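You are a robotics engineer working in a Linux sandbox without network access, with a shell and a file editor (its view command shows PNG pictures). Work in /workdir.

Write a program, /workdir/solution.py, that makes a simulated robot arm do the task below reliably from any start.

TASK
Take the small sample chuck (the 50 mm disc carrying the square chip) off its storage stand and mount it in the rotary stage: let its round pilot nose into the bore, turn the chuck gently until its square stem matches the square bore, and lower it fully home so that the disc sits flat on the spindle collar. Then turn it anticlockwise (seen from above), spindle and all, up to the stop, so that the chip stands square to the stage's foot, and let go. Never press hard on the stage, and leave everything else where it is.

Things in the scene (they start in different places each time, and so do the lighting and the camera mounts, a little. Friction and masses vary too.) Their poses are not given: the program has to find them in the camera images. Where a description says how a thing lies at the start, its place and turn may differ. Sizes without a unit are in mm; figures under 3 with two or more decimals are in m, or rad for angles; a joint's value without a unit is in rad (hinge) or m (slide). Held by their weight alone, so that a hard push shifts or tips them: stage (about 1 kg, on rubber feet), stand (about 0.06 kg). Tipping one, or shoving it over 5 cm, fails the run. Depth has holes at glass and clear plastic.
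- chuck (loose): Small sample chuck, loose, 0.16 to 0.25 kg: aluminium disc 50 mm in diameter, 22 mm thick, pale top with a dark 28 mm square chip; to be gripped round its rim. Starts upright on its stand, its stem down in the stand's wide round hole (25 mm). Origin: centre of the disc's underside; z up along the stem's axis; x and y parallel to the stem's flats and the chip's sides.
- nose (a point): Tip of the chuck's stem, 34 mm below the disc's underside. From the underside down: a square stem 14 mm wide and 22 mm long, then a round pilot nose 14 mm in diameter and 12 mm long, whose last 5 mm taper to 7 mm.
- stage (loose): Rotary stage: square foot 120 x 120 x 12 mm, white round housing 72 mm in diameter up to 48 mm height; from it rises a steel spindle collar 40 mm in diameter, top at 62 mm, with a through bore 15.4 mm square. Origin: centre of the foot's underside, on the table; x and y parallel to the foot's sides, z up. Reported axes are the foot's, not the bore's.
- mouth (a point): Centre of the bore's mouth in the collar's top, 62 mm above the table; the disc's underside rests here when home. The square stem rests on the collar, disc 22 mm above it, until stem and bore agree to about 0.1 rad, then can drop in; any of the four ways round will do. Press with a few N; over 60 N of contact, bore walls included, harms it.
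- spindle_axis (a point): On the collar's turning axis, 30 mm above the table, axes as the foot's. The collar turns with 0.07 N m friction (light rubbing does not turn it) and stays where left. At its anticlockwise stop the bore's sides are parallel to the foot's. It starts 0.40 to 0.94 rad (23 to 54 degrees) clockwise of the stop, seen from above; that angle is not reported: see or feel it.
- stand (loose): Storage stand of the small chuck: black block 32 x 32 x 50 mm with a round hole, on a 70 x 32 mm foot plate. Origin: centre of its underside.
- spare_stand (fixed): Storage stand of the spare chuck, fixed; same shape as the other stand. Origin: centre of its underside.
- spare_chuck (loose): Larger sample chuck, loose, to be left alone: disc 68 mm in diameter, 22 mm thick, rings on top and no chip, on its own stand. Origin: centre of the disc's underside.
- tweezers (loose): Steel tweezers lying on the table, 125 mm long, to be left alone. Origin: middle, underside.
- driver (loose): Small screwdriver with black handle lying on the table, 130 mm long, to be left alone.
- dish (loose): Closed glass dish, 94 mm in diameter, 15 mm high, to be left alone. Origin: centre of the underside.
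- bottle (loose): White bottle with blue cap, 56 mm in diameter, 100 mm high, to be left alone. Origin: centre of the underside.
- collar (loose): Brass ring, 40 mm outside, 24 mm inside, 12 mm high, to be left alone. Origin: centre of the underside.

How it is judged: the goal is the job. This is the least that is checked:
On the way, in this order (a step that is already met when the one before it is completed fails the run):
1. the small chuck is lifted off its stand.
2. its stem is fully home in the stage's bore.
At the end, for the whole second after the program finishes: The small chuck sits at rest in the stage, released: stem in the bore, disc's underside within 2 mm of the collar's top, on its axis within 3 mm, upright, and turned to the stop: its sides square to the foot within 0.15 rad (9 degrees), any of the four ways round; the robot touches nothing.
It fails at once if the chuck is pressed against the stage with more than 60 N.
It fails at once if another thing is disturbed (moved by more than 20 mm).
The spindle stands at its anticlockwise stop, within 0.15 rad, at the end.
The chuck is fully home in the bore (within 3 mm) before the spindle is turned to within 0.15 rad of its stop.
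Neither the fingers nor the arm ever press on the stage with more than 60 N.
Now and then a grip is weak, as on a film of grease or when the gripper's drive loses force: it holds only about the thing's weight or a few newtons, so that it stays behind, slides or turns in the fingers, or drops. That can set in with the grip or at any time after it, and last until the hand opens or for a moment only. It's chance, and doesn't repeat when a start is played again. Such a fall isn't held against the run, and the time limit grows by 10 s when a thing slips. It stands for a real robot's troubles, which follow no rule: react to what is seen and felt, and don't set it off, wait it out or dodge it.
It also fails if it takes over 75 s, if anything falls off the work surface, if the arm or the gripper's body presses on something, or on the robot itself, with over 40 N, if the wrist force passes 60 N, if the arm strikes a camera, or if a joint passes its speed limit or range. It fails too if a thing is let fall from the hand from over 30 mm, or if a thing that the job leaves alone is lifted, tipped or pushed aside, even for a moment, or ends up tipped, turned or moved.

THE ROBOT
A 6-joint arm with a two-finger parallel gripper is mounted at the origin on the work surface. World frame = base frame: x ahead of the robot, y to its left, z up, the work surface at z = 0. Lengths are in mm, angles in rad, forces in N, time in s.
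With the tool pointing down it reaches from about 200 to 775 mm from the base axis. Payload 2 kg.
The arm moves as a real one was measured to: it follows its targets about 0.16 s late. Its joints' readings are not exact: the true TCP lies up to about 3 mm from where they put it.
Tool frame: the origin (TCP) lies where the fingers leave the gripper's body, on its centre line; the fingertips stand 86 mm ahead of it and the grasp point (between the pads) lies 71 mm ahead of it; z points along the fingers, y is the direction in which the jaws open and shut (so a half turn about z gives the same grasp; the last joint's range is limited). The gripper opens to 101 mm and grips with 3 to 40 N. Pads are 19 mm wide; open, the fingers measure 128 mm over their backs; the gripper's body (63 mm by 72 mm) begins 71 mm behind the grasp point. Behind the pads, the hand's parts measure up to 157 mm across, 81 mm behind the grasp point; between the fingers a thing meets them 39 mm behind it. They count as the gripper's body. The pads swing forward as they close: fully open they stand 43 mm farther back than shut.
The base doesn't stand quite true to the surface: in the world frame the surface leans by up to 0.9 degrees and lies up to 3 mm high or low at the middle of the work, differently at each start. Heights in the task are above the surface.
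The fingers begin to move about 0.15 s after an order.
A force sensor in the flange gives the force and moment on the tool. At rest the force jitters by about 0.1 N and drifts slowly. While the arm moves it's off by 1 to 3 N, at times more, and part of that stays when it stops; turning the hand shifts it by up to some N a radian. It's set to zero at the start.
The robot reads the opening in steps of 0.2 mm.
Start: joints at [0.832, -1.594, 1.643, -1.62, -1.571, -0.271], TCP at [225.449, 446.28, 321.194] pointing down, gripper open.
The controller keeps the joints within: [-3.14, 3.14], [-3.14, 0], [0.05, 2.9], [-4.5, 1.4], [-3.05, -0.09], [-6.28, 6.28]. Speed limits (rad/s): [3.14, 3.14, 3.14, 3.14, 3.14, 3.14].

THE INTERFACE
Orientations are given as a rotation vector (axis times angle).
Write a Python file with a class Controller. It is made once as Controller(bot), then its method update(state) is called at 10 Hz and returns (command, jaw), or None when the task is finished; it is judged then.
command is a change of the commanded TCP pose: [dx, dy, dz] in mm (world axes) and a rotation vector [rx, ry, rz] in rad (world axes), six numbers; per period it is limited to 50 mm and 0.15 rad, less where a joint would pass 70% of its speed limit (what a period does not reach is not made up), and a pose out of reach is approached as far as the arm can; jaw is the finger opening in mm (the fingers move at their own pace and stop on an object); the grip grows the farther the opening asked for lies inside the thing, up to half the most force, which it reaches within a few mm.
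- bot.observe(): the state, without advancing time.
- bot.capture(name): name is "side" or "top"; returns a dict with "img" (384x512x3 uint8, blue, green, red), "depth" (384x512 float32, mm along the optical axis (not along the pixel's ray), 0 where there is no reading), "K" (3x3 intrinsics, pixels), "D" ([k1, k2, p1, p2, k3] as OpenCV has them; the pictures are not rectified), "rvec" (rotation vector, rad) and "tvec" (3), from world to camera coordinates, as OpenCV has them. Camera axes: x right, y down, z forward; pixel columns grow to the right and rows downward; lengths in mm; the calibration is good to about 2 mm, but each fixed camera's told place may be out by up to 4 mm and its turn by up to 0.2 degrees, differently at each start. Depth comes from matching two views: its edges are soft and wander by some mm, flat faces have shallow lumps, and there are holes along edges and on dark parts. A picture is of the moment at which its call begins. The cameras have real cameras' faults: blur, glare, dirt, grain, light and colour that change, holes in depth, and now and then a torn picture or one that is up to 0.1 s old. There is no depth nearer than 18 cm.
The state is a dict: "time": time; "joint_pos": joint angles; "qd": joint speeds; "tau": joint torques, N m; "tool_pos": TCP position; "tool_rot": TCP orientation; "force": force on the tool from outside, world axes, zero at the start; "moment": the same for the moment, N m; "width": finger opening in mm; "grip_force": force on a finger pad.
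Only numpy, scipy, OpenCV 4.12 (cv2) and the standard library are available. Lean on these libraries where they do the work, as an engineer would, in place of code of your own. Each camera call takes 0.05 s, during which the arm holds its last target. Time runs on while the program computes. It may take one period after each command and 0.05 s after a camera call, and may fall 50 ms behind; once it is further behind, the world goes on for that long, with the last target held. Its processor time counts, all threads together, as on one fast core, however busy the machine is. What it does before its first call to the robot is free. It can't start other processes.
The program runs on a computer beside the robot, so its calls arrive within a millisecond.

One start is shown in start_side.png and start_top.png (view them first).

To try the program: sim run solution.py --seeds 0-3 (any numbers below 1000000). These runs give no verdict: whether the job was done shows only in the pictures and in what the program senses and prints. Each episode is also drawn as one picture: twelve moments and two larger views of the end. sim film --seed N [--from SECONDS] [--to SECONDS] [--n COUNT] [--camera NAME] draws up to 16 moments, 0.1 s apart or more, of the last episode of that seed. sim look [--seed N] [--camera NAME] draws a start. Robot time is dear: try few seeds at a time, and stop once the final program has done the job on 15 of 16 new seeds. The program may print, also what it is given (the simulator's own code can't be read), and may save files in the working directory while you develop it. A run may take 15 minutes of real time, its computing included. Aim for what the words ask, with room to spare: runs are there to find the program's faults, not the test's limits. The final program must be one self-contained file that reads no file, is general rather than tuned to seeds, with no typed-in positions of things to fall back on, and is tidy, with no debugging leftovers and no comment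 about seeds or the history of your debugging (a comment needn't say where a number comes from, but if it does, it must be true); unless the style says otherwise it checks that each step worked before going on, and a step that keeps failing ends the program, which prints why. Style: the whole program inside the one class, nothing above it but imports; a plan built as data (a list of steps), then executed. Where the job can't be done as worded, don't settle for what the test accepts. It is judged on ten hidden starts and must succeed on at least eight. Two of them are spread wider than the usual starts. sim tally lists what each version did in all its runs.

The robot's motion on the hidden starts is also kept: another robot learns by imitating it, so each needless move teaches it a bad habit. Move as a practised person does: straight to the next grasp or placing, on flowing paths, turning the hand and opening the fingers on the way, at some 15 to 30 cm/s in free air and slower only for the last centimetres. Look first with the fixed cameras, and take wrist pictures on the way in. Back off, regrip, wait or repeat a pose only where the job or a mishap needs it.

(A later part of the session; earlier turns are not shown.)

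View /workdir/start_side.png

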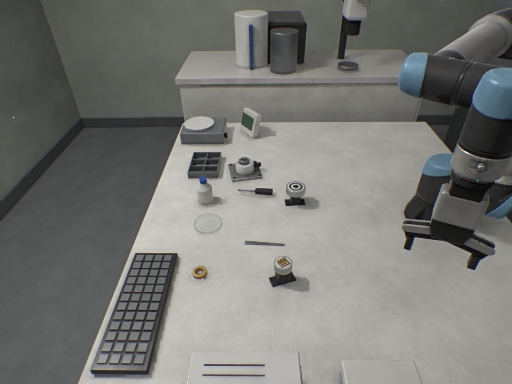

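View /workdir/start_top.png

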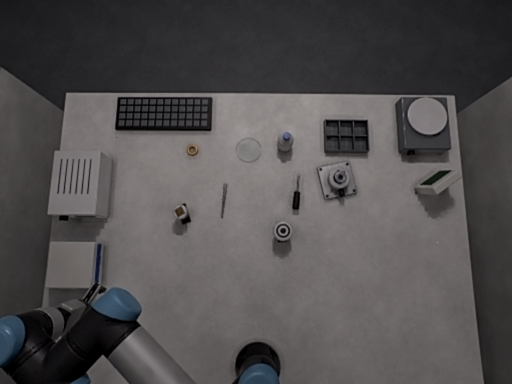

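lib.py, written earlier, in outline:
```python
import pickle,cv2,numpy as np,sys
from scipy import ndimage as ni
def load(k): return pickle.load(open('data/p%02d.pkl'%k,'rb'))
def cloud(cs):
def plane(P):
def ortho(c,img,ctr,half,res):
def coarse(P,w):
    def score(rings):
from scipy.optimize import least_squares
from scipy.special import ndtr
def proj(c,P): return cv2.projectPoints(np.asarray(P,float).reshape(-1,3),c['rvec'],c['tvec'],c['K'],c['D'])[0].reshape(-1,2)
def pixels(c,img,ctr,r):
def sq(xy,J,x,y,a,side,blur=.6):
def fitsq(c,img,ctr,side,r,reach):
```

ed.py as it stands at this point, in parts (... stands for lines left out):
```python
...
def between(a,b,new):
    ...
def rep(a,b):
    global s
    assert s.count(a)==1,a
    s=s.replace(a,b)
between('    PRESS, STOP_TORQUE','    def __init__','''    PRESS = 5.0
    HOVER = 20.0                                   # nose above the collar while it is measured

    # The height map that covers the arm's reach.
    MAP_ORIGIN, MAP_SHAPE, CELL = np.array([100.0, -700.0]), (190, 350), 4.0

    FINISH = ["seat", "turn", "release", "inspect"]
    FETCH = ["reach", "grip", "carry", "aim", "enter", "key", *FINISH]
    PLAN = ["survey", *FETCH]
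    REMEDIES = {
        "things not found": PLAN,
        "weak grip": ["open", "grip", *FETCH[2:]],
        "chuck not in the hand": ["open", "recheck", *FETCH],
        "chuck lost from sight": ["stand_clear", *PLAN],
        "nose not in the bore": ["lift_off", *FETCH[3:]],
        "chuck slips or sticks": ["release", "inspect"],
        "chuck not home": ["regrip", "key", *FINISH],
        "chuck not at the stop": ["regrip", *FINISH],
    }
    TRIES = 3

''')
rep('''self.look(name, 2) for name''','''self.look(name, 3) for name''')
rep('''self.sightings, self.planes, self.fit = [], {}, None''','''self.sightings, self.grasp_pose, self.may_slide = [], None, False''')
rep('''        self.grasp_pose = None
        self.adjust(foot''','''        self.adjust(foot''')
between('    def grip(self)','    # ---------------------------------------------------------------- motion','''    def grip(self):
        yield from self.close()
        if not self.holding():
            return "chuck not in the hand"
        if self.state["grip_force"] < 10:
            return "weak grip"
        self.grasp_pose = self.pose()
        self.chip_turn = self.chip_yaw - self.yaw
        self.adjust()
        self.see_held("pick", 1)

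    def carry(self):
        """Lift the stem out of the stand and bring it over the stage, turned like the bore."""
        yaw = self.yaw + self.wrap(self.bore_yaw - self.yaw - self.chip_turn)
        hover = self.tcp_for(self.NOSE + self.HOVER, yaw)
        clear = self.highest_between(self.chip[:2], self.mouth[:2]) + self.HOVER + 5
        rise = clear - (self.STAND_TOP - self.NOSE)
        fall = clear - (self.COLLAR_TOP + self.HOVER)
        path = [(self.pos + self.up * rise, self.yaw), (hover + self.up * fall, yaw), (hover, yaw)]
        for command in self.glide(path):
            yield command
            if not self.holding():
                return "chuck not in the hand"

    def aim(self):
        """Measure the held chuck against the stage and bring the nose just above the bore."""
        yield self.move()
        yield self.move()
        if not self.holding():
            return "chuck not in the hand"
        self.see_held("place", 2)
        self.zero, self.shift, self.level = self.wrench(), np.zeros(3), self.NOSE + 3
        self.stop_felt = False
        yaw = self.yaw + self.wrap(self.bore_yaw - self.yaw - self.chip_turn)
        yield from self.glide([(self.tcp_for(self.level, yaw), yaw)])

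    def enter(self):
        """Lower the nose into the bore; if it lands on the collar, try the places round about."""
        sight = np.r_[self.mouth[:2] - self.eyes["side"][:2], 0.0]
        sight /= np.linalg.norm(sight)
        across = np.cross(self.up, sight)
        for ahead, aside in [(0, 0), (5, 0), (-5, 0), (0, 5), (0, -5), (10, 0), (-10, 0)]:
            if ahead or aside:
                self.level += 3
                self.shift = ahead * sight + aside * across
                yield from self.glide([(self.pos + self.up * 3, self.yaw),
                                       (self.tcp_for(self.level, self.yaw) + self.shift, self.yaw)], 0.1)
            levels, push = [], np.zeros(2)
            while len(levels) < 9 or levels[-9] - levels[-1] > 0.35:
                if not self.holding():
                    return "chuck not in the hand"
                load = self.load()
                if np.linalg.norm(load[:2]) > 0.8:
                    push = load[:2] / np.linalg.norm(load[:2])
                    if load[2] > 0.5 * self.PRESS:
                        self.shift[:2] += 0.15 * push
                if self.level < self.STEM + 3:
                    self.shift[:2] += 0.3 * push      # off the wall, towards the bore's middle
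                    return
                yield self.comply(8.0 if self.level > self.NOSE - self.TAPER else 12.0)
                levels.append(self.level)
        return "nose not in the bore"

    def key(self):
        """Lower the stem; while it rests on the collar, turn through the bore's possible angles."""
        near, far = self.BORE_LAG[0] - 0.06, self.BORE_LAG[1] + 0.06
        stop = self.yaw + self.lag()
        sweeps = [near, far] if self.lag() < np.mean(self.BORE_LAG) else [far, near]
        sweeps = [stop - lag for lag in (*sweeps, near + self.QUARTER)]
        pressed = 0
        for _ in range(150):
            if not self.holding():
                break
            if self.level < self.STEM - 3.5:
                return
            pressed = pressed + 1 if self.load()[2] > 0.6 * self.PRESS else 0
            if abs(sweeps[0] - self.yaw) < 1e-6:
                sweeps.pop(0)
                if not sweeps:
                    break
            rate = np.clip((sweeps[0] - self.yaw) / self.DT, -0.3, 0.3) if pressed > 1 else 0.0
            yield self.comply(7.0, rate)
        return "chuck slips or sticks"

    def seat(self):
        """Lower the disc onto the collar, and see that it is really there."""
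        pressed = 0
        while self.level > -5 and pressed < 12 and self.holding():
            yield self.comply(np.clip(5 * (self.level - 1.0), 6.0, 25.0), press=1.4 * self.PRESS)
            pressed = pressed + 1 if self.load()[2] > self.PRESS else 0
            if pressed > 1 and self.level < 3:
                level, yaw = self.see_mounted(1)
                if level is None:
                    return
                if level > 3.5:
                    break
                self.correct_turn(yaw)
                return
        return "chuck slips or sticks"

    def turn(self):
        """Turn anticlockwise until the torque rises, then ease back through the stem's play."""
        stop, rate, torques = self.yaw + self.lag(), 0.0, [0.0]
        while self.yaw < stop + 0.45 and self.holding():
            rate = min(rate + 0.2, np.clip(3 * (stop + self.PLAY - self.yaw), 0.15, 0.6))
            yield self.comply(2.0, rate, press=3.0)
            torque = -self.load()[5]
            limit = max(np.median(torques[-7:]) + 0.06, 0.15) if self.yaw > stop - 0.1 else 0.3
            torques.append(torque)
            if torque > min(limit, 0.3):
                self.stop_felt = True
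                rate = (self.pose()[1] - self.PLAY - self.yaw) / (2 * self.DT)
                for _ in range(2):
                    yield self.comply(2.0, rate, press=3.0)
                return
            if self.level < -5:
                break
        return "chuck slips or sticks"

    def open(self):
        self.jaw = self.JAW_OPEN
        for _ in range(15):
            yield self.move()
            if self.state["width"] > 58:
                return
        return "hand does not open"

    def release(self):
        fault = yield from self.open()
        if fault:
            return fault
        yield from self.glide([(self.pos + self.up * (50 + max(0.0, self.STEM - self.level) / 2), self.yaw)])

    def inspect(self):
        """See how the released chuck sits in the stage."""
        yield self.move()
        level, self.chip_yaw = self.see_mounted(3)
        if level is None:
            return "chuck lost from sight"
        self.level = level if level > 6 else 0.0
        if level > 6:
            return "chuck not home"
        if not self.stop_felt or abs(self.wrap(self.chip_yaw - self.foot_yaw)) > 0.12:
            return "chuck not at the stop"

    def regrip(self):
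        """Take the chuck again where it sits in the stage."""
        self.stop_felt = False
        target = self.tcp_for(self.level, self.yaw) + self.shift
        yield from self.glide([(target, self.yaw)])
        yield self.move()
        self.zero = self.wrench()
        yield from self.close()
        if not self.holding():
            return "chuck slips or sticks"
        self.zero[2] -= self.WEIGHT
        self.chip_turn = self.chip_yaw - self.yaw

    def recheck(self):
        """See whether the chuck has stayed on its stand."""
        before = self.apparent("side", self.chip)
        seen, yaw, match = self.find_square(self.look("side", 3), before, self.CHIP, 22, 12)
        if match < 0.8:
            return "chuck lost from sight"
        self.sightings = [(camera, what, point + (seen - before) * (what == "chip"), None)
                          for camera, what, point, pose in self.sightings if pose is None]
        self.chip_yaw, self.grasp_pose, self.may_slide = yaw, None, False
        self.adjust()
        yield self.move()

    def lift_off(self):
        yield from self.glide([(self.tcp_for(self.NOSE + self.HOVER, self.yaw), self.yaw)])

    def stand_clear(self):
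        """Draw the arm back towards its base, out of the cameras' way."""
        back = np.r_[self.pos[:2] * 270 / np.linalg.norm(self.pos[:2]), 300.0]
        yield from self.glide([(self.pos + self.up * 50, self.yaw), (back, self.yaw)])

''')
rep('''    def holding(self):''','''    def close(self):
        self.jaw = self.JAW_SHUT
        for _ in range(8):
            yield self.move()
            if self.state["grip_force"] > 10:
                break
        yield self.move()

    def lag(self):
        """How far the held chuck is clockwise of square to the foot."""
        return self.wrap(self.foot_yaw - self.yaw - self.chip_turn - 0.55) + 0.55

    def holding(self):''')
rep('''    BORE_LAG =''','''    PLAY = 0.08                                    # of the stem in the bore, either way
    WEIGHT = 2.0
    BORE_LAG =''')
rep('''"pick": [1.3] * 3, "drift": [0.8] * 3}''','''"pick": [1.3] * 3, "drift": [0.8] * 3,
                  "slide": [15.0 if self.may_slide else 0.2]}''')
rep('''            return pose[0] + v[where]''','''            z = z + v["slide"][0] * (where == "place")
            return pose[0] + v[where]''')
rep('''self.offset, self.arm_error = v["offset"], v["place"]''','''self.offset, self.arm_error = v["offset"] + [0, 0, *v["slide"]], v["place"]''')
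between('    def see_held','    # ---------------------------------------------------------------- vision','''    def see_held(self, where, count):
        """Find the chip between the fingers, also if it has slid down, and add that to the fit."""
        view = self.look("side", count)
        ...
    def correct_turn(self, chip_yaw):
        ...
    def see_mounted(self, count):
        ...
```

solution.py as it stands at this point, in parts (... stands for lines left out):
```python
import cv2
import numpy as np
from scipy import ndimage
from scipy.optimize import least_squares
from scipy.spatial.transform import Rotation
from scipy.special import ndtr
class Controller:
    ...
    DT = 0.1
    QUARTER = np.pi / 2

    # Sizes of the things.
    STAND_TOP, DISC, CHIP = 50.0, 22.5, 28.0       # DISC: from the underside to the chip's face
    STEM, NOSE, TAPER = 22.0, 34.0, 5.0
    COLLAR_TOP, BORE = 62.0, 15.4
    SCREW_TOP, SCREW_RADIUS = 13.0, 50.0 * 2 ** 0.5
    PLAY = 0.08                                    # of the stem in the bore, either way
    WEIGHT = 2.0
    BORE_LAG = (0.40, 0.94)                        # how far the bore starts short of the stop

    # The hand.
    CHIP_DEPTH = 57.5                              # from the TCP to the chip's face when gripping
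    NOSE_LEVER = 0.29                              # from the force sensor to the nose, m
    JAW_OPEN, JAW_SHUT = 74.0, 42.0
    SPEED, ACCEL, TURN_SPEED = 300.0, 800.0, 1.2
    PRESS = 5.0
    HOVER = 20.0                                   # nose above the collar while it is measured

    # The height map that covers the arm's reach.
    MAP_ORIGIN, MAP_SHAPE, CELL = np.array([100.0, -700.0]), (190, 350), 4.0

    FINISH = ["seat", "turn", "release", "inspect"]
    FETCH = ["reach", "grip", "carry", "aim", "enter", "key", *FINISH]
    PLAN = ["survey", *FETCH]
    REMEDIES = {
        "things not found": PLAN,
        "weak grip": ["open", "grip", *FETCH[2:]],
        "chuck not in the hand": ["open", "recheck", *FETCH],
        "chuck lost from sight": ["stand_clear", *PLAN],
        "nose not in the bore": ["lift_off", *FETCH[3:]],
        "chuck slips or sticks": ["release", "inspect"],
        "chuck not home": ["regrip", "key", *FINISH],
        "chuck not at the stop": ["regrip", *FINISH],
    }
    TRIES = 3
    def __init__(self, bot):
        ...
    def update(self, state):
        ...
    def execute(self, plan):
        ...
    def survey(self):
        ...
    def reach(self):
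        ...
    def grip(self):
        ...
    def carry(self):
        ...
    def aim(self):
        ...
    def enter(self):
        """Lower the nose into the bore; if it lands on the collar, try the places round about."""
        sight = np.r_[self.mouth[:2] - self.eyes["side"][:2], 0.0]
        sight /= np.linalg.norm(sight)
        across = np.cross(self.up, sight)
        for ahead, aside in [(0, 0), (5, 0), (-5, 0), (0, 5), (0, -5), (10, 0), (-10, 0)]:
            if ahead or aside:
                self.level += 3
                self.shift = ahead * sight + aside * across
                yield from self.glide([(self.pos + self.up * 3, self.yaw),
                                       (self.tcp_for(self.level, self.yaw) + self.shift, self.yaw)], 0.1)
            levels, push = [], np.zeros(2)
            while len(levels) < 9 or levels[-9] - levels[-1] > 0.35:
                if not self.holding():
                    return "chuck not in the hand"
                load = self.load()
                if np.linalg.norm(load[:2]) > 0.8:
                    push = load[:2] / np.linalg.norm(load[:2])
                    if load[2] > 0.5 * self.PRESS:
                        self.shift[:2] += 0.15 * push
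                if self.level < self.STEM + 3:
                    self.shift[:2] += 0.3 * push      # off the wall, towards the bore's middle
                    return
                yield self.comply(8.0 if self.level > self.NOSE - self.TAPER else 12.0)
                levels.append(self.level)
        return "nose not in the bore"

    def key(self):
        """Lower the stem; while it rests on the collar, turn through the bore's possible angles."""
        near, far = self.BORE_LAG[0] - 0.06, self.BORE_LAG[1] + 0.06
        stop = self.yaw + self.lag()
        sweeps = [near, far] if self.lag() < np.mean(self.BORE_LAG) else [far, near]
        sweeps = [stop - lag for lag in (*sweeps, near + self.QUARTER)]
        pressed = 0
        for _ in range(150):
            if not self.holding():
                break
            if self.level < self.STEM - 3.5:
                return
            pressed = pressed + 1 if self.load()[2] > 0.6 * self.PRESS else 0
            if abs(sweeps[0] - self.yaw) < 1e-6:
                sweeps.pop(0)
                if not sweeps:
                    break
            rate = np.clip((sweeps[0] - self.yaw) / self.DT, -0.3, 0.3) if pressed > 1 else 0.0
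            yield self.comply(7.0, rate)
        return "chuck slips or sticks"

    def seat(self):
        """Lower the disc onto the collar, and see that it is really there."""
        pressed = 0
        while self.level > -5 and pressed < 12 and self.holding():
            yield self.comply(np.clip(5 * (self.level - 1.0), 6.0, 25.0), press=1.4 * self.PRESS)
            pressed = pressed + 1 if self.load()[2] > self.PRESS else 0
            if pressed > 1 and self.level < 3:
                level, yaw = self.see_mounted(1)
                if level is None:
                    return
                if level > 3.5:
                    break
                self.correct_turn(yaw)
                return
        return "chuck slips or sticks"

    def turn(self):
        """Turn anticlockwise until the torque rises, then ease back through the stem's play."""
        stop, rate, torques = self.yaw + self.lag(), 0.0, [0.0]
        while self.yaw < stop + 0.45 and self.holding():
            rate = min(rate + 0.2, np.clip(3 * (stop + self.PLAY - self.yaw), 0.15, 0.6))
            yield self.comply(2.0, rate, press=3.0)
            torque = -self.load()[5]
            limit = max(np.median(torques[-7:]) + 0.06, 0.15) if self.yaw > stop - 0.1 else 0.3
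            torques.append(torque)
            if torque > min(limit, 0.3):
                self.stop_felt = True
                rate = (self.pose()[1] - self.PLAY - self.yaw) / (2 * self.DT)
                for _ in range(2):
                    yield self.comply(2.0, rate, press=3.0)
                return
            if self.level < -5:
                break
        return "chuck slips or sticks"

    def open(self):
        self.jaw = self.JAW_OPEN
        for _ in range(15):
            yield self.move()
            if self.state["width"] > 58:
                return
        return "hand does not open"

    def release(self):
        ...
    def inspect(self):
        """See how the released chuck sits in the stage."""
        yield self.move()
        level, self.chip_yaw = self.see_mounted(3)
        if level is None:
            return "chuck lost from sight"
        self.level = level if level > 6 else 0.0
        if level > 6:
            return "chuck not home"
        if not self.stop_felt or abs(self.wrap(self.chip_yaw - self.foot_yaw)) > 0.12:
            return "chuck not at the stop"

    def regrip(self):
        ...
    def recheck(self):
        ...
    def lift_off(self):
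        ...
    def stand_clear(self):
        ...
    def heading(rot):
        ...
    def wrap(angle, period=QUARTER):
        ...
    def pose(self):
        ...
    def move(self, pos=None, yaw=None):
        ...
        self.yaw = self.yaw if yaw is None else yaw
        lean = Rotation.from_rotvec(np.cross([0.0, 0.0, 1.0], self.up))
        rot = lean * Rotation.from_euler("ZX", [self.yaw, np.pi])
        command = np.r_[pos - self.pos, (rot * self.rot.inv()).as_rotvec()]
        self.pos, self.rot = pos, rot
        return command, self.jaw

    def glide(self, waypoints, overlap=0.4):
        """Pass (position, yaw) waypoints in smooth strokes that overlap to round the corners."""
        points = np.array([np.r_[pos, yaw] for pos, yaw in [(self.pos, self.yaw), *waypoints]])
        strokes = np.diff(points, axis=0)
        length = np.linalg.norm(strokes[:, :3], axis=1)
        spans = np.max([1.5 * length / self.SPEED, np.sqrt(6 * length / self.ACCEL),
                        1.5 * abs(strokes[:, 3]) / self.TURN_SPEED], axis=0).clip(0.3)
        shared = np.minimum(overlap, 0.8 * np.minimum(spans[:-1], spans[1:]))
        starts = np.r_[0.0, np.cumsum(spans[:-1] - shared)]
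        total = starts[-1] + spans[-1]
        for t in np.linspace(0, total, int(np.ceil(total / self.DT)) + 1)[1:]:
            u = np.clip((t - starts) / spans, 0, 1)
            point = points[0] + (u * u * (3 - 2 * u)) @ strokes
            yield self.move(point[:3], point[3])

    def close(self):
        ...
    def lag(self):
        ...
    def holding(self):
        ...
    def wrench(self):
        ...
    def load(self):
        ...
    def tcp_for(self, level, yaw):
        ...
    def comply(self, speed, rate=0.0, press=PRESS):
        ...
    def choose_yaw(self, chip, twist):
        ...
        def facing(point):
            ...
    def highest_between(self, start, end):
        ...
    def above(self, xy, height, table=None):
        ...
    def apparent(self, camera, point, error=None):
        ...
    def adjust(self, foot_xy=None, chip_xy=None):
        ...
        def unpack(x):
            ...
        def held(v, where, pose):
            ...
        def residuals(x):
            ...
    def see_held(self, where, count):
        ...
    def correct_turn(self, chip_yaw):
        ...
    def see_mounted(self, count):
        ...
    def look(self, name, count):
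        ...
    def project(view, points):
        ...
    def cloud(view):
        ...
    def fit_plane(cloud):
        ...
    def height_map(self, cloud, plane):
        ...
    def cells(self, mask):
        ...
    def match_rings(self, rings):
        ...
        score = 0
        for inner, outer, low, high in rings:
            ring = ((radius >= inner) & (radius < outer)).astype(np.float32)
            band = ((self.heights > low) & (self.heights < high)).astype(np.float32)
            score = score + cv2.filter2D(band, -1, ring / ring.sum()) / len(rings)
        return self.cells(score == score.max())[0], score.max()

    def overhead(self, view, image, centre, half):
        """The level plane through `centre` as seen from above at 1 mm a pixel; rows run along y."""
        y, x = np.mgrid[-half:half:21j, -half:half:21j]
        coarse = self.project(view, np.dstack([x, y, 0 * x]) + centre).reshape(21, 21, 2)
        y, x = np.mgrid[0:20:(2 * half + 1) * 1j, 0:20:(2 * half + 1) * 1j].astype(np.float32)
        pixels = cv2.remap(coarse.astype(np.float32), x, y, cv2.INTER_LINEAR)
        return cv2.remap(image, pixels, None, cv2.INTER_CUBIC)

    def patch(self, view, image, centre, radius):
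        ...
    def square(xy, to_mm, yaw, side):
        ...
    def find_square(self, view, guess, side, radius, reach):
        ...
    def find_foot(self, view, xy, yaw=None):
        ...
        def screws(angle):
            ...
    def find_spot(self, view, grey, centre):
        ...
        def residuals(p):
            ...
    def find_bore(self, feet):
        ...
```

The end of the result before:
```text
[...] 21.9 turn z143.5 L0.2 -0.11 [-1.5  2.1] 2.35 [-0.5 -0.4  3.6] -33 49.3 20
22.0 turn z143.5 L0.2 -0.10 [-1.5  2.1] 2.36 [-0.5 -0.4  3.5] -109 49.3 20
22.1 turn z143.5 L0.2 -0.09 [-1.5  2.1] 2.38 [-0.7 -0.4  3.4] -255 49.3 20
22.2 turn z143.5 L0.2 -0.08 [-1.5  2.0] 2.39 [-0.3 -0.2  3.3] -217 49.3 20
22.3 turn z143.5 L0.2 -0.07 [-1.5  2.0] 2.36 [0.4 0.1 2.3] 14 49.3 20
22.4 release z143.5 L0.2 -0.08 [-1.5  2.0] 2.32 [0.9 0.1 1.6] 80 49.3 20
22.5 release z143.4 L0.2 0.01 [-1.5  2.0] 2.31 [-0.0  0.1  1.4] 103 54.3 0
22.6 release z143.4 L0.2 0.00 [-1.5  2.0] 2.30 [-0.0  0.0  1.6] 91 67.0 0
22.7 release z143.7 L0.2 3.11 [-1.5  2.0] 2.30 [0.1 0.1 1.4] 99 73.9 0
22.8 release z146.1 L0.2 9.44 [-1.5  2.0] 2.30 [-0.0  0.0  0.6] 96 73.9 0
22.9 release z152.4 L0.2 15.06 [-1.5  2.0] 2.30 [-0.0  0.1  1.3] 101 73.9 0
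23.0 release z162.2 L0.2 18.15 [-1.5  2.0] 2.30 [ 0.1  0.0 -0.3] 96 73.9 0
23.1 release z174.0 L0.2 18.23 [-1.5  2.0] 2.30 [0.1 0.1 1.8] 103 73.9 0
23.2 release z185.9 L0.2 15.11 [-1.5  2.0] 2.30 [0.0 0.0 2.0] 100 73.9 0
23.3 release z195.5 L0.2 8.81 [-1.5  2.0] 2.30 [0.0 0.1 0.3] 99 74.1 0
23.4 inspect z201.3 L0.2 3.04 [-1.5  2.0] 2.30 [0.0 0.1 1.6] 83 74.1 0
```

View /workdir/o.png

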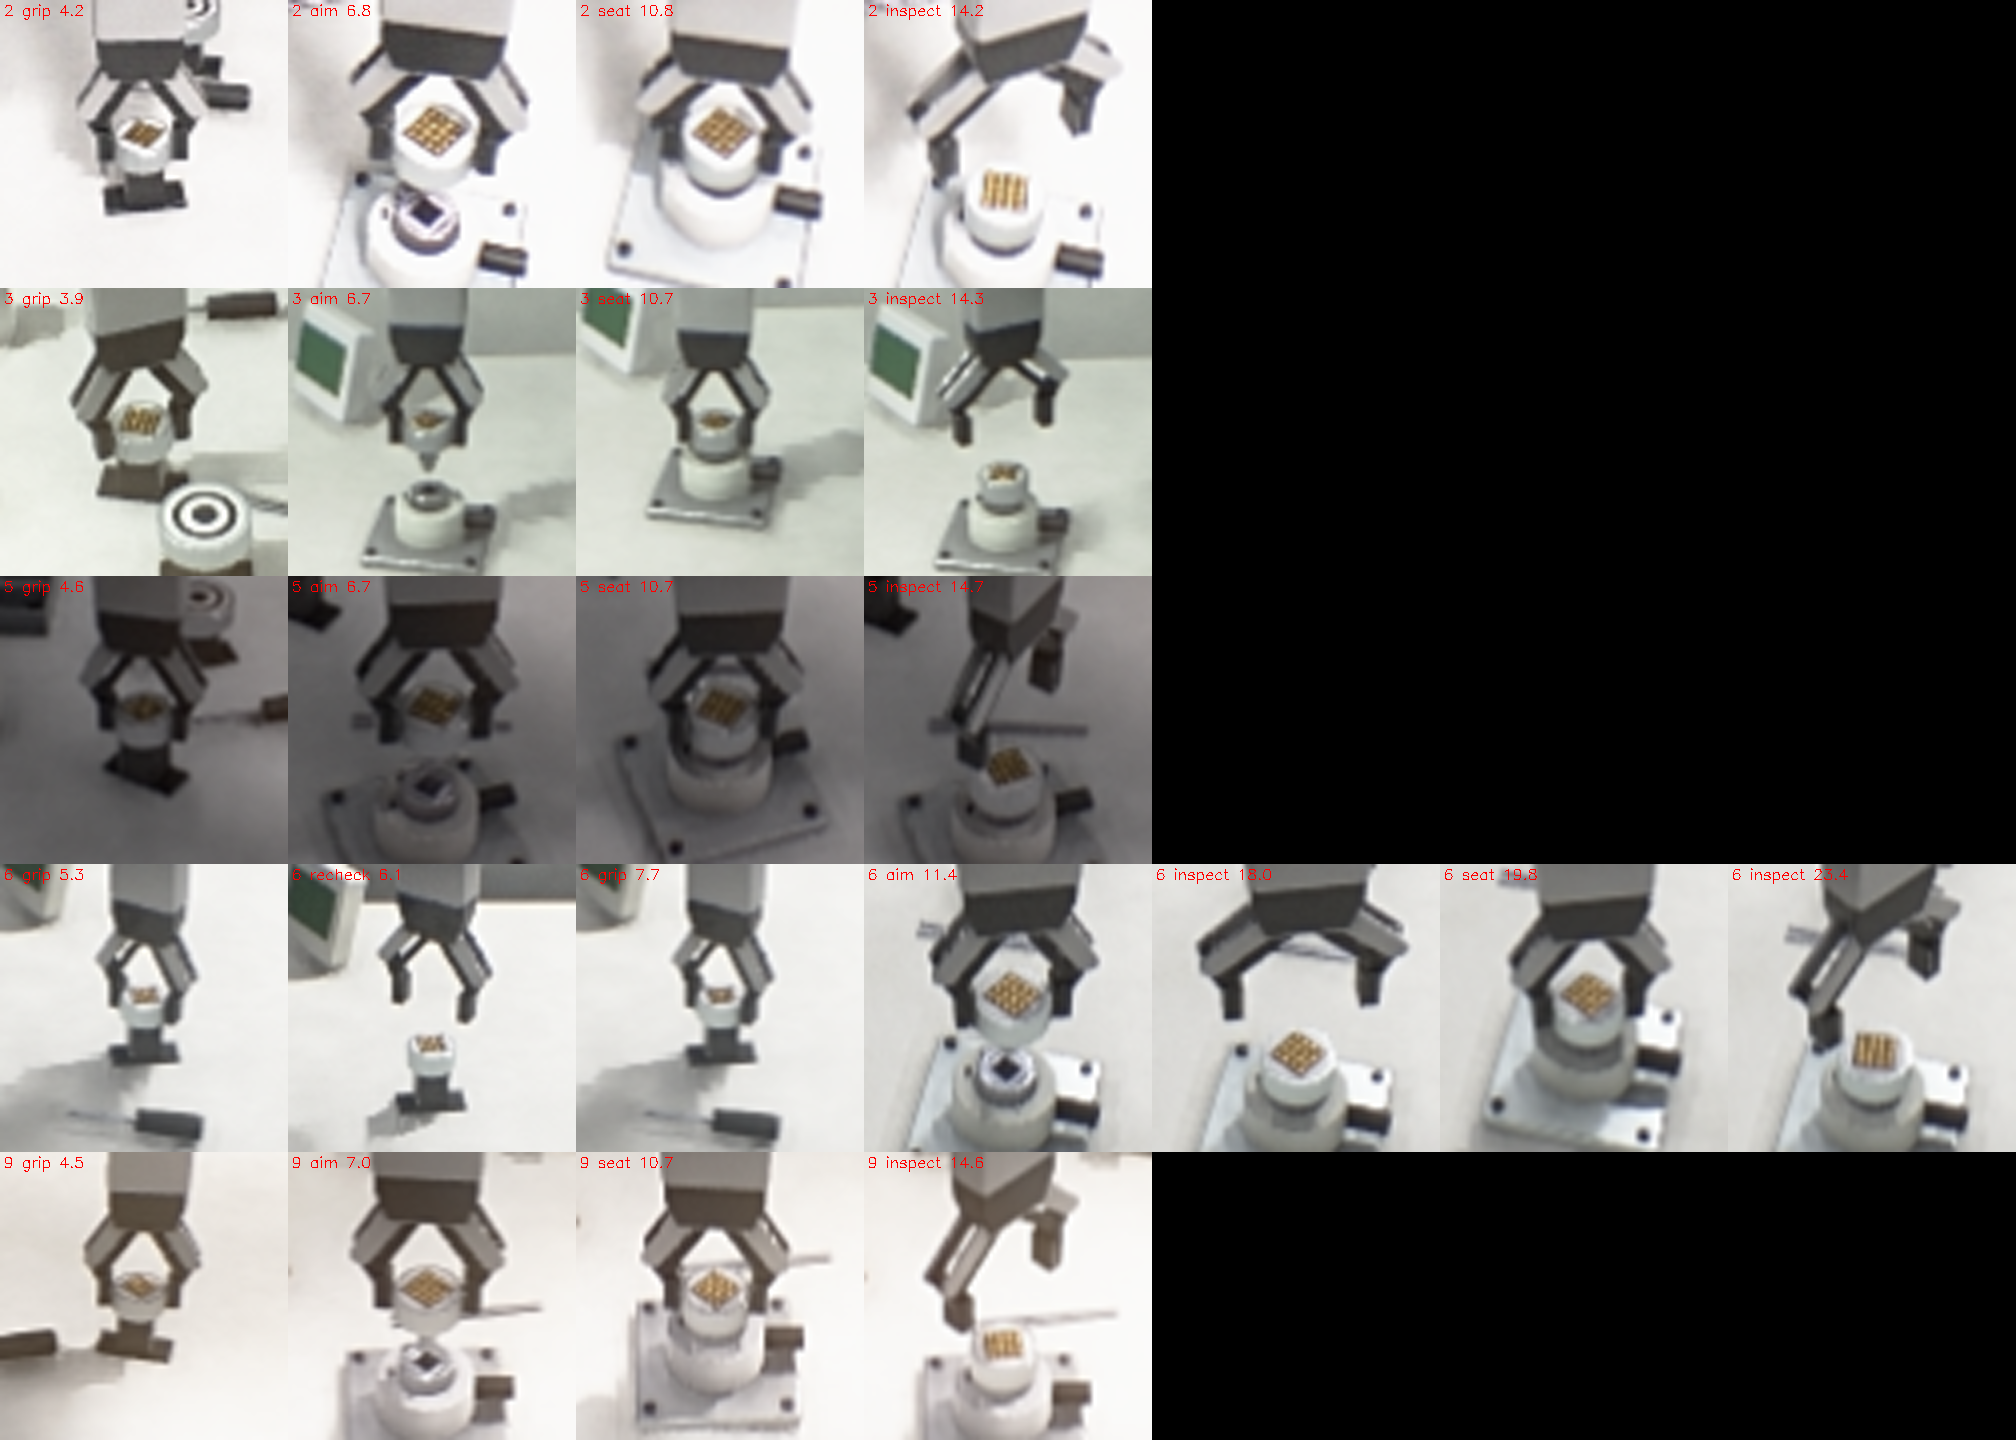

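```bash
cd /workdir; cat > edlib.py <<'E'
s=open('solution.py').read()
def between(a,b,new):
    global s
    i=s.index(a); j=s.index(b,i); s=s[:i]+new+s[j:]
def rep(a,b):
    global s
    assert s.count(a)==1,a
    s=s.replace(a,b)
def save(): open('solution.py','w').write(s)
E
cat > ed.py <<'E'
from edlib import *
rep('PLAY = 0.08 ','PLAY = 0.11 ')
rep('PRESS = 5.0','PRESS = 6.0')
rep('300.0, 800.0, 1.2','280.0, 700.0, 1.2')
rep('''                levels.append(self.level)
''','''                levels.append(self.level)
            if self.level < self.NOSE - self.TAPER:
                return
''')
between('        pressed = 0\n        while self.level > -5','    def open(self)','''        pressed = 0
        for _ in range(70):
            yield self.comply(np.clip(5 * (self.level - 1.0), 6.0, 25.0), press=1.25 * self.PRESS)
            pressed = pressed + 1 if self.load()[2] > 0.8 * self.PRESS else 0
            if pressed in (2, 7):
                level, yaw = self.see_mounted(1)
                if level is not None and level < 2.5:
                    self.correct_turn(yaw)
                    return
                if level is None and abs(self.level) < 2.5:
                    return
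            if self.level < -5 or pressed > 12 or not self.holding():
                break
        return "chuck slips or sticks"

    def turn(self):
        """Turn anticlockwise until the torque rises, then ease back through the stem's play."""
        stop, rate, torques = self.yaw + self.lag(), 0.0, [-self.load()[5]]
        while self.yaw < stop + 0.45 and self.level > -5 and self.holding():
            rate = min(rate + 0.2, np.clip(3.5 * (stop + self.PLAY - self.yaw), 0.17, 0.6))
            yield self.comply(2.0, rate, press=3.0)
            torques.append(-self.load()[5])
            # The sensor's bias wanders as the hand turns, so only a quick rise counts.
            rise = torques[-1] - np.median(torques[-8:-1])
            if rise > (0.06 if self.yaw > stop + 0.05 else 0.17):
                self.stop_felt = True
                back = self.pose()[1] - (self.PLAY + 0.03) - self.yaw
                for share in (0.4, 0.4, 0.2):
                    yield self.comply(2.0, share * back / self.DT, press=3.0)
                return
        return "chuck slips or sticks"

''')
rep('self.foot_yaw)) > 0.12','self.foot_yaw)) > 0.11')
between('        spans = np.max(','            yield self.move(point','''        spans = np.max([np.minimum(length, self.SPEED ** 2 / self.ACCEL) ** 0.5 * 2 / self.ACCEL ** 0.5
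                        + np.maximum(length / self.SPEED - self.SPEED / self.ACCEL, 0),
                        1.5 * abs(strokes[:, 3]) / self.TURN_SPEED], axis=0).clip(0.3)
        ramps = np.minimum(self.SPEED / self.ACCEL, spans / 2)
        shared = np.minimum(overlap, 0.8 * np.minimum(spans[:-1], spans[1:]))
        starts = np.r_[0.0, np.cumsum(spans[:-1] - shared)]
        total = starts[-1] + spans[-1]
        for t in np.linspace(0, total, int(np.ceil(total / self.DT)) + 1)[1:]:
            a, b, c, d = np.maximum(t - starts - [0 * spans, ramps, spans - ramps, spans], 0) ** 2 / 2
            point = points[0] + (a - b - c + d) / (ramps * (spans - ramps)) @ strokes
''')
rep('overlap=0.4','overlap=0.35')
save()
E
python3 ed.py
cat > drop.txt <<'E'
B2=Controller
class Controller(B2):
    dropped=False
    def carry(s):
        if s.dropped: return (yield from super().carry())
        s.dropped=True; p0=s.pos.copy(); D=np.linalg.norm((s.mouth-s.chip)[:2])*np.random.default_rng().uniform(.2,.75)
        g=super().carry()
        while 1:
            try: c=next(g)
            except StopIteration as e: return e.value
            if D and np.linalg.norm((s.pos-p0)[:2])>D:
                yield c[0],51.
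                try: c=next(g)
                except StopIteration as e: return e.value
                yield c[0],51.
                D=0
            else: yield c
E
cat > stop.txt <<'E'
B3=Controller
class Controller(B3):
    n=0
    def survey(s):
        s.n+=1
        if s.n==1: return (yield from super().survey())
        for i in range(3): yield s.move()
        s.look('top',3); s.look('side',3); return 'stop'
E
cat solution.py dbg.txt drop.txt stop.txt > dev.py; sim run dev.py --seeds 20-25
```

```text
seed 20: ran (16.37 s, 0.17 s of it while the program computed)
  peaks (forces smoothed over 0.04 s; joint_speed as a share of its limit): {'wrist_N': 4.3, 'joint_speed': 0.39}
  printed:
    /workdir/log/e10.pkl
    bore [0.67 0.78 0.83] [  39.  920. 1002.]
    pick [2.3 4.7 0. ] 0.86 -0.066
      offset [ 0.7 -0.  -0.8] arm [ 0.5 -0.  -0.1] chi 16.8
    6.7 s, carry: chuck not in the hand
    10.3 s, grip: chuck not in the hand
    12.6 s, grip: chuck not in the hand
    15.1 s, grip: chuck not in the hand
    Giving up: chuck not in the hand
    shift 0 level 0
seed 21: ran (9.49 s, 0.19 s of it while the program computed)
  peaks (forces smoothed over 0.04 s; joint_speed as a share of its limit): {'wrist_N': 4.69, 'joint_speed': 0.24}
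  printed:
    /workdir/log/e13.pkl
    bore [0.67 0.76 0.78] [  39. 1083.  158.]
    pick [ 1.3 -2.2  0. ] 0.83 -0.088
      offset [-0.2 -0.  -0.1] arm [ 0.3 -0.  -0. ] chi 14.5
    5.6 s, carry: chuck not in the hand
    5.9 s, recheck: chuck lost from sight
    7.9 s, survey: stop
    Giving up: stop
    shift 0 level 0
seed 22: ran (8.89 s, 0.19 s of it while the program computed)
  peaks (forces smoothed over 0.04 s; joint_speed as a share of its limit): {'wrist_N': 5.65, 'joint_speed': 0.24}
  printed:
    /workdir/log/e11.pkl
    bore [0.67 0.88 0.91] [  39.  567. 1116.]
    pick [-1.8 -0.1  0. ] 0.82 0.057
      offset [-0.2  0.  -0.3] arm [-0.5  0.1 -0. ] chi 5.8
    4.6 s, carry: chuck not in the hand
    4.9 s, recheck: chuck lost from sight
    7.3 s, survey: stop
    Giving up: stop
    shift 0 level 0
seed 23: ran (9.87 s, 0.17 s of it while the program computed)
  peaks (forces smoothed over 0.04 s; joint_speed as a share of its limit): {'wrist_N': 5.76, 'joint_speed': 0.39}
  printed:
    /workdir/log/e12.pkl
    bore [0.67 0.85 0.85] [  39. 1057.   67.]
    pick [-0.6  5.   0. ] 0.73 0.103
      offset [ 0.8 -0.  -0.9] arm [ 0.   0.1 -0.1] chi 20.5
    5.6 s, carry: chuck not in the hand
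    5.9 s, recheck: chuck lost from sight
    8.3 s, survey: stop
    Giving up: stop
    shift 0 level 0
seed 24: ran (10.67 s, 0.17 s of it while the program computed)
  peaks (forces smoothed over 0.04 s; joint_speed as a share of its limit): {'wrist_N': 4.87, 'joint_speed': 0.35}
  printed:
    /workdir/log/e14.pkl
    bore [0.67 0.76 0.79] [ 39. 506. 263.]
    pick [ 1.  -0.1  0. ] 0.82 -0.003
      offset [-0.  -0.  -0.2] arm [ 0.2  0.1 -0. ] chi 11.4
    6.8 s, carry: chuck not in the hand
    7.1 s, recheck: chuck lost from sight
    9.1 s, survey: stop
    Giving up: stop
    shift 0 level 0
seed 25: ran (9.67 s, 0.17 s of it while the program computed)
  peaks (forces smoothed over 0.04 s; joint_speed as a share of its limit): {'wrist_N': 6.74, 'joint_speed': 0.29}
  printed:
    /workdir/log/e15.pkl
    bore [0.67 0.59 0.48] [ 39. 466.  49.]
    pick [-1.8  2.7  0. ] 0.81 0.014
      offset [ 0.9  0.  -0.8] arm [-0.5  0.  -0.1] chi 9.2
    5.5 s, carry: chuck not in the hand
    5.8 s, recheck: chuck lost from sight
    8.1 s, survey: stop
    Giving up: stop
    shift 0 level 0
seed 20 drawn, picture: /workdir/pics/film_31_20.png
seed 21 drawn, picture: /workdir/pics/film_31_21.png
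seed 22 drawn, picture: /workdir/pics/film_31_22.png
seed 23 drawn, picture: /workdir/pics/film_31_23.png
seed 24 drawn, picture: /workdir/pics/film_31_24.png
seed 25 drawn, picture: /workdir/pics/film_31_25.png
6 run
```

```bash
cd /workdir; python3 - <<'E'
from lib import *
o=[]
for k in range(10,16):
    L,S=pickle.load(open('log/e%02d.pkl'%k,'rb'))
    t=[c for a,n,st,c in S if n=='top'][-1]; s=[c for a,n,st,c in S if n=='side'][-1]
    o.append(cv2.resize(np.hstack([t['img'][90:290,120:400],s['img'][110:310,140:380]]),None,fx=1.9,fy=1.9,interpolation=cv2.INTER_CUBIC))
cv2.imwrite('o.png',np.vstack([np.hstack(o[i:i+2]) for i in(0,2,4)]))
E
```

View /workdir/o.png

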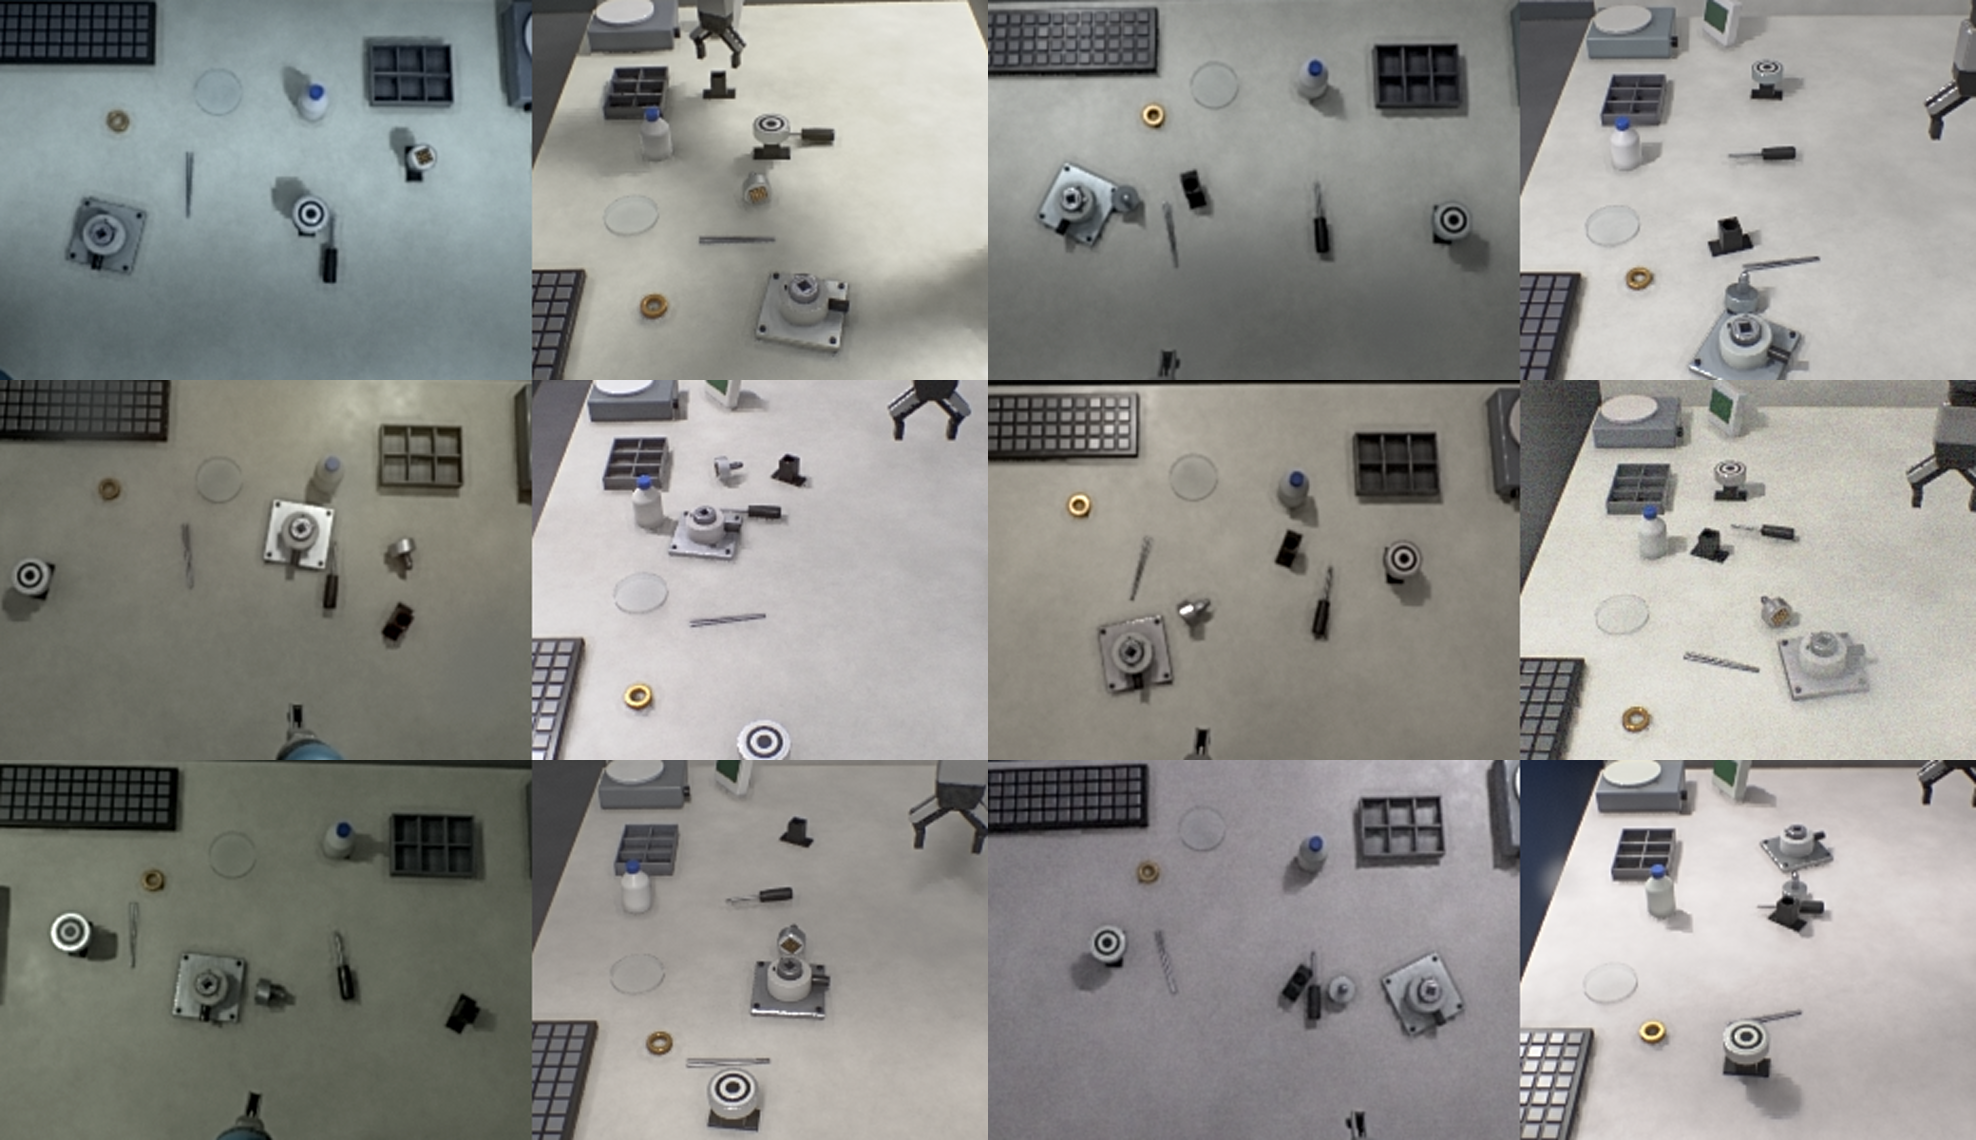

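```bash
cd /workdir; cat > ed.py <<'E'
from edlib import *
rep('''    def overhead(self''','''    def find_fallen(self, clouds):
        """Centre, heading and elevation of the axis of the chuck lying on the table, or None."""
        grown = ndimage.gaussian_filter(np.clip(self.heights - self.first_heights, 0, 30), 3.0)
        grown[self.heights > self.COLLAR_TOP + 8] = 0
        near = self.cells(grown == grown.max())[0]
        points = []
        for name, cloud in clouds.items():
            cloud = cloud[np.linalg.norm(cloud[:, :2] - near, axis=1) < 70]
            # Undo the camera's errors: that of its pose, then that of its depth along the rays.
            cloud = 2 * cloud - self.apparent(name, cloud)
            eye, plane = self.eyes[name], self.planes[name]
            seen_table = self.above(near, 0, plane)[2] - self.camera_errors[name][2]
            cloud = eye + (cloud - eye) * (eye[2] - self.above(near, 0)[2]) / (eye[2] - seen_table)
            cloud[:, 2] -= self.above(near, 0)[2]
            cell = ((cloud[:, :2] - self.MAP_ORIGIN) / self.CELL).astype(int)
            before = ndimage.map_coordinates(ndimage.maximum_filter(self.first_heights, 3), cell.T,
                                             order=0, mode="nearest")
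            points.append(cloud[(cloud[:, 2] > np.maximum(before + 6, 14)) & (cloud[:, 2] < 65)])
        points = np.concatenate(points)
        if len(points) < 80:
            return None

        def distances(p, elevation, height):
            relative = points - [p[0], p[1], height]
            along = relative @ self.direction(p[2], elevation)
            radial = np.sqrt(np.maximum(np.sum(relative ** 2, axis=1) - along ** 2, 0))
            parts = np.array([[abs(along) - 11, radial - 25], [abs(along + 26) - 17, radial - 7.5]])
            return (np.linalg.norm(parts.clip(0), axis=1) + parts.max(axis=1).clip(None, 0)).min(axis=0)

        fits = []
        for elevation, height in self.RESTS:
            for heading in np.arange(6) * np.pi / 3 if elevation >= 0 else [0.0]:
                fit = least_squares(distances, [*near, heading], args=(elevation, height), loss="soft_l1",
                                    f_scale=2.0, x_scale=[1, 1, 0.05], max_nfev=12)
                fits.append((fit.cost / len(points), *fit.x, elevation, height))
        print(np.round(sorted(fits)[:8], 2), len(points))
        cost, x, y, heading, elevation, height = min(fits)
        self.pts = points
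        return (self.above([x, y], height), heading, elevation) if cost < 10 else None

    @staticmethod
    def direction(heading, elevation):
        return np.r_[np.cos(elevation) * np.array([np.cos(heading), np.sin(heading)]), np.sin(elevation)]

    def overhead(self''')
rep('''    WEIGHT = 2.0
''','''    WEIGHT = 2.0
    # How a fallen chuck rests (its axis's elevation, its disc's centre height): on its rim, on rim
    # and nose, on its face.
    RESTS = [(0.0, 25.0), (0.555, 27.0), (-QUARTER, 11.5)]
''')
save()
E
python3 ed.py; cat > off2.py <<'E'
import pickle,time,numpy as np,solution,cv2
np.set_printoptions(precision=2,suppress=True,linewidth=200)
class B:
    def __init__(s,L,S): s.L=L; s.S={n:[c for a,m,st,c in S if a=='survey' and m==n] for n in('top','side')}
    def observe(s): return s.L[0]
    def capture(s,n): return s.S[n].pop(0)
o=[]
for k in range(11,16):
    b=B(*pickle.load(open('log/e%02d.pkl'%k,'rb'))); c=solution.Controller(b); r=list(c.survey()); c.first_heights=c.heights
    t=time.process_time()
    V={n:c.look(n,3) for n in('top','side')}; cl={n:c.cloud(v) for n,v in V.items()}; c.heights=c.height_map(cl['top'],c.planes['top'])
    f=c.find_fallen(cl); print(k,f,time.process_time()-t)
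    p,h,e=f; a=c.direction(h,e); u=np.array([-np.sin(h),np.cos(h),0]); w=np.cross(a,u); t=np.linspace(0,6.3,30)[:,None]; row=[]
    for n,v in V.items():
        m=c.project(v,c.apparent(n,p))[0]; im=cv2.resize(cv2.getRectSubPix(v['img'],(40,40),tuple(m)),None,fx=8,fy=8,interpolation=cv2.INTER_CUBIC).clip(0,255).astype(np.uint8)
        for z,r in((11,25),(-11,25),(-45,3.5)):
            q=(c.project(v,c.apparent(n,p+a*z+r*(np.cos(t)*u+np.sin(t)*w)))-m)*8+160
            cv2.polylines(im,[q.astype(np.int32)],1,(0,0,255))
        row.append(im)
    im=np.zeros((320,320,3),np.uint8)
    for q in c.pts: cv2.circle(im,(int(160-(q[1]-p[1])*2.4),int(160-(q[0]-p[0])*2.4)),3,cv2.applyColorMap(np.uint8([[q[2]*4]]),cv2.COLORMAP_TURBO)[0,0].tolist(),-1)
    o.append(np.vstack(row+[im]))
cv2.imwrite('o.png',np.hstack(o))
E
python3 off2.py
```

View /workdir/o.png

```text
bore [0.67 0.88 0.91] [  39.  567. 1116.]
11 None 0.24262118300000002
Traceback (most recent call last):
  File "/workdir/off2.py", line 13, in <module>
    p,h,e=f; a=c.direction(h,e); u=np.array([-np.sin(h),np.cos(h),0]); w=np.cross(a,u); t=np.linspace(0,6.3,30)[:,None]; row=[]
    ^^^^^
TypeError: cannot unpack non-iterable NoneType object
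```

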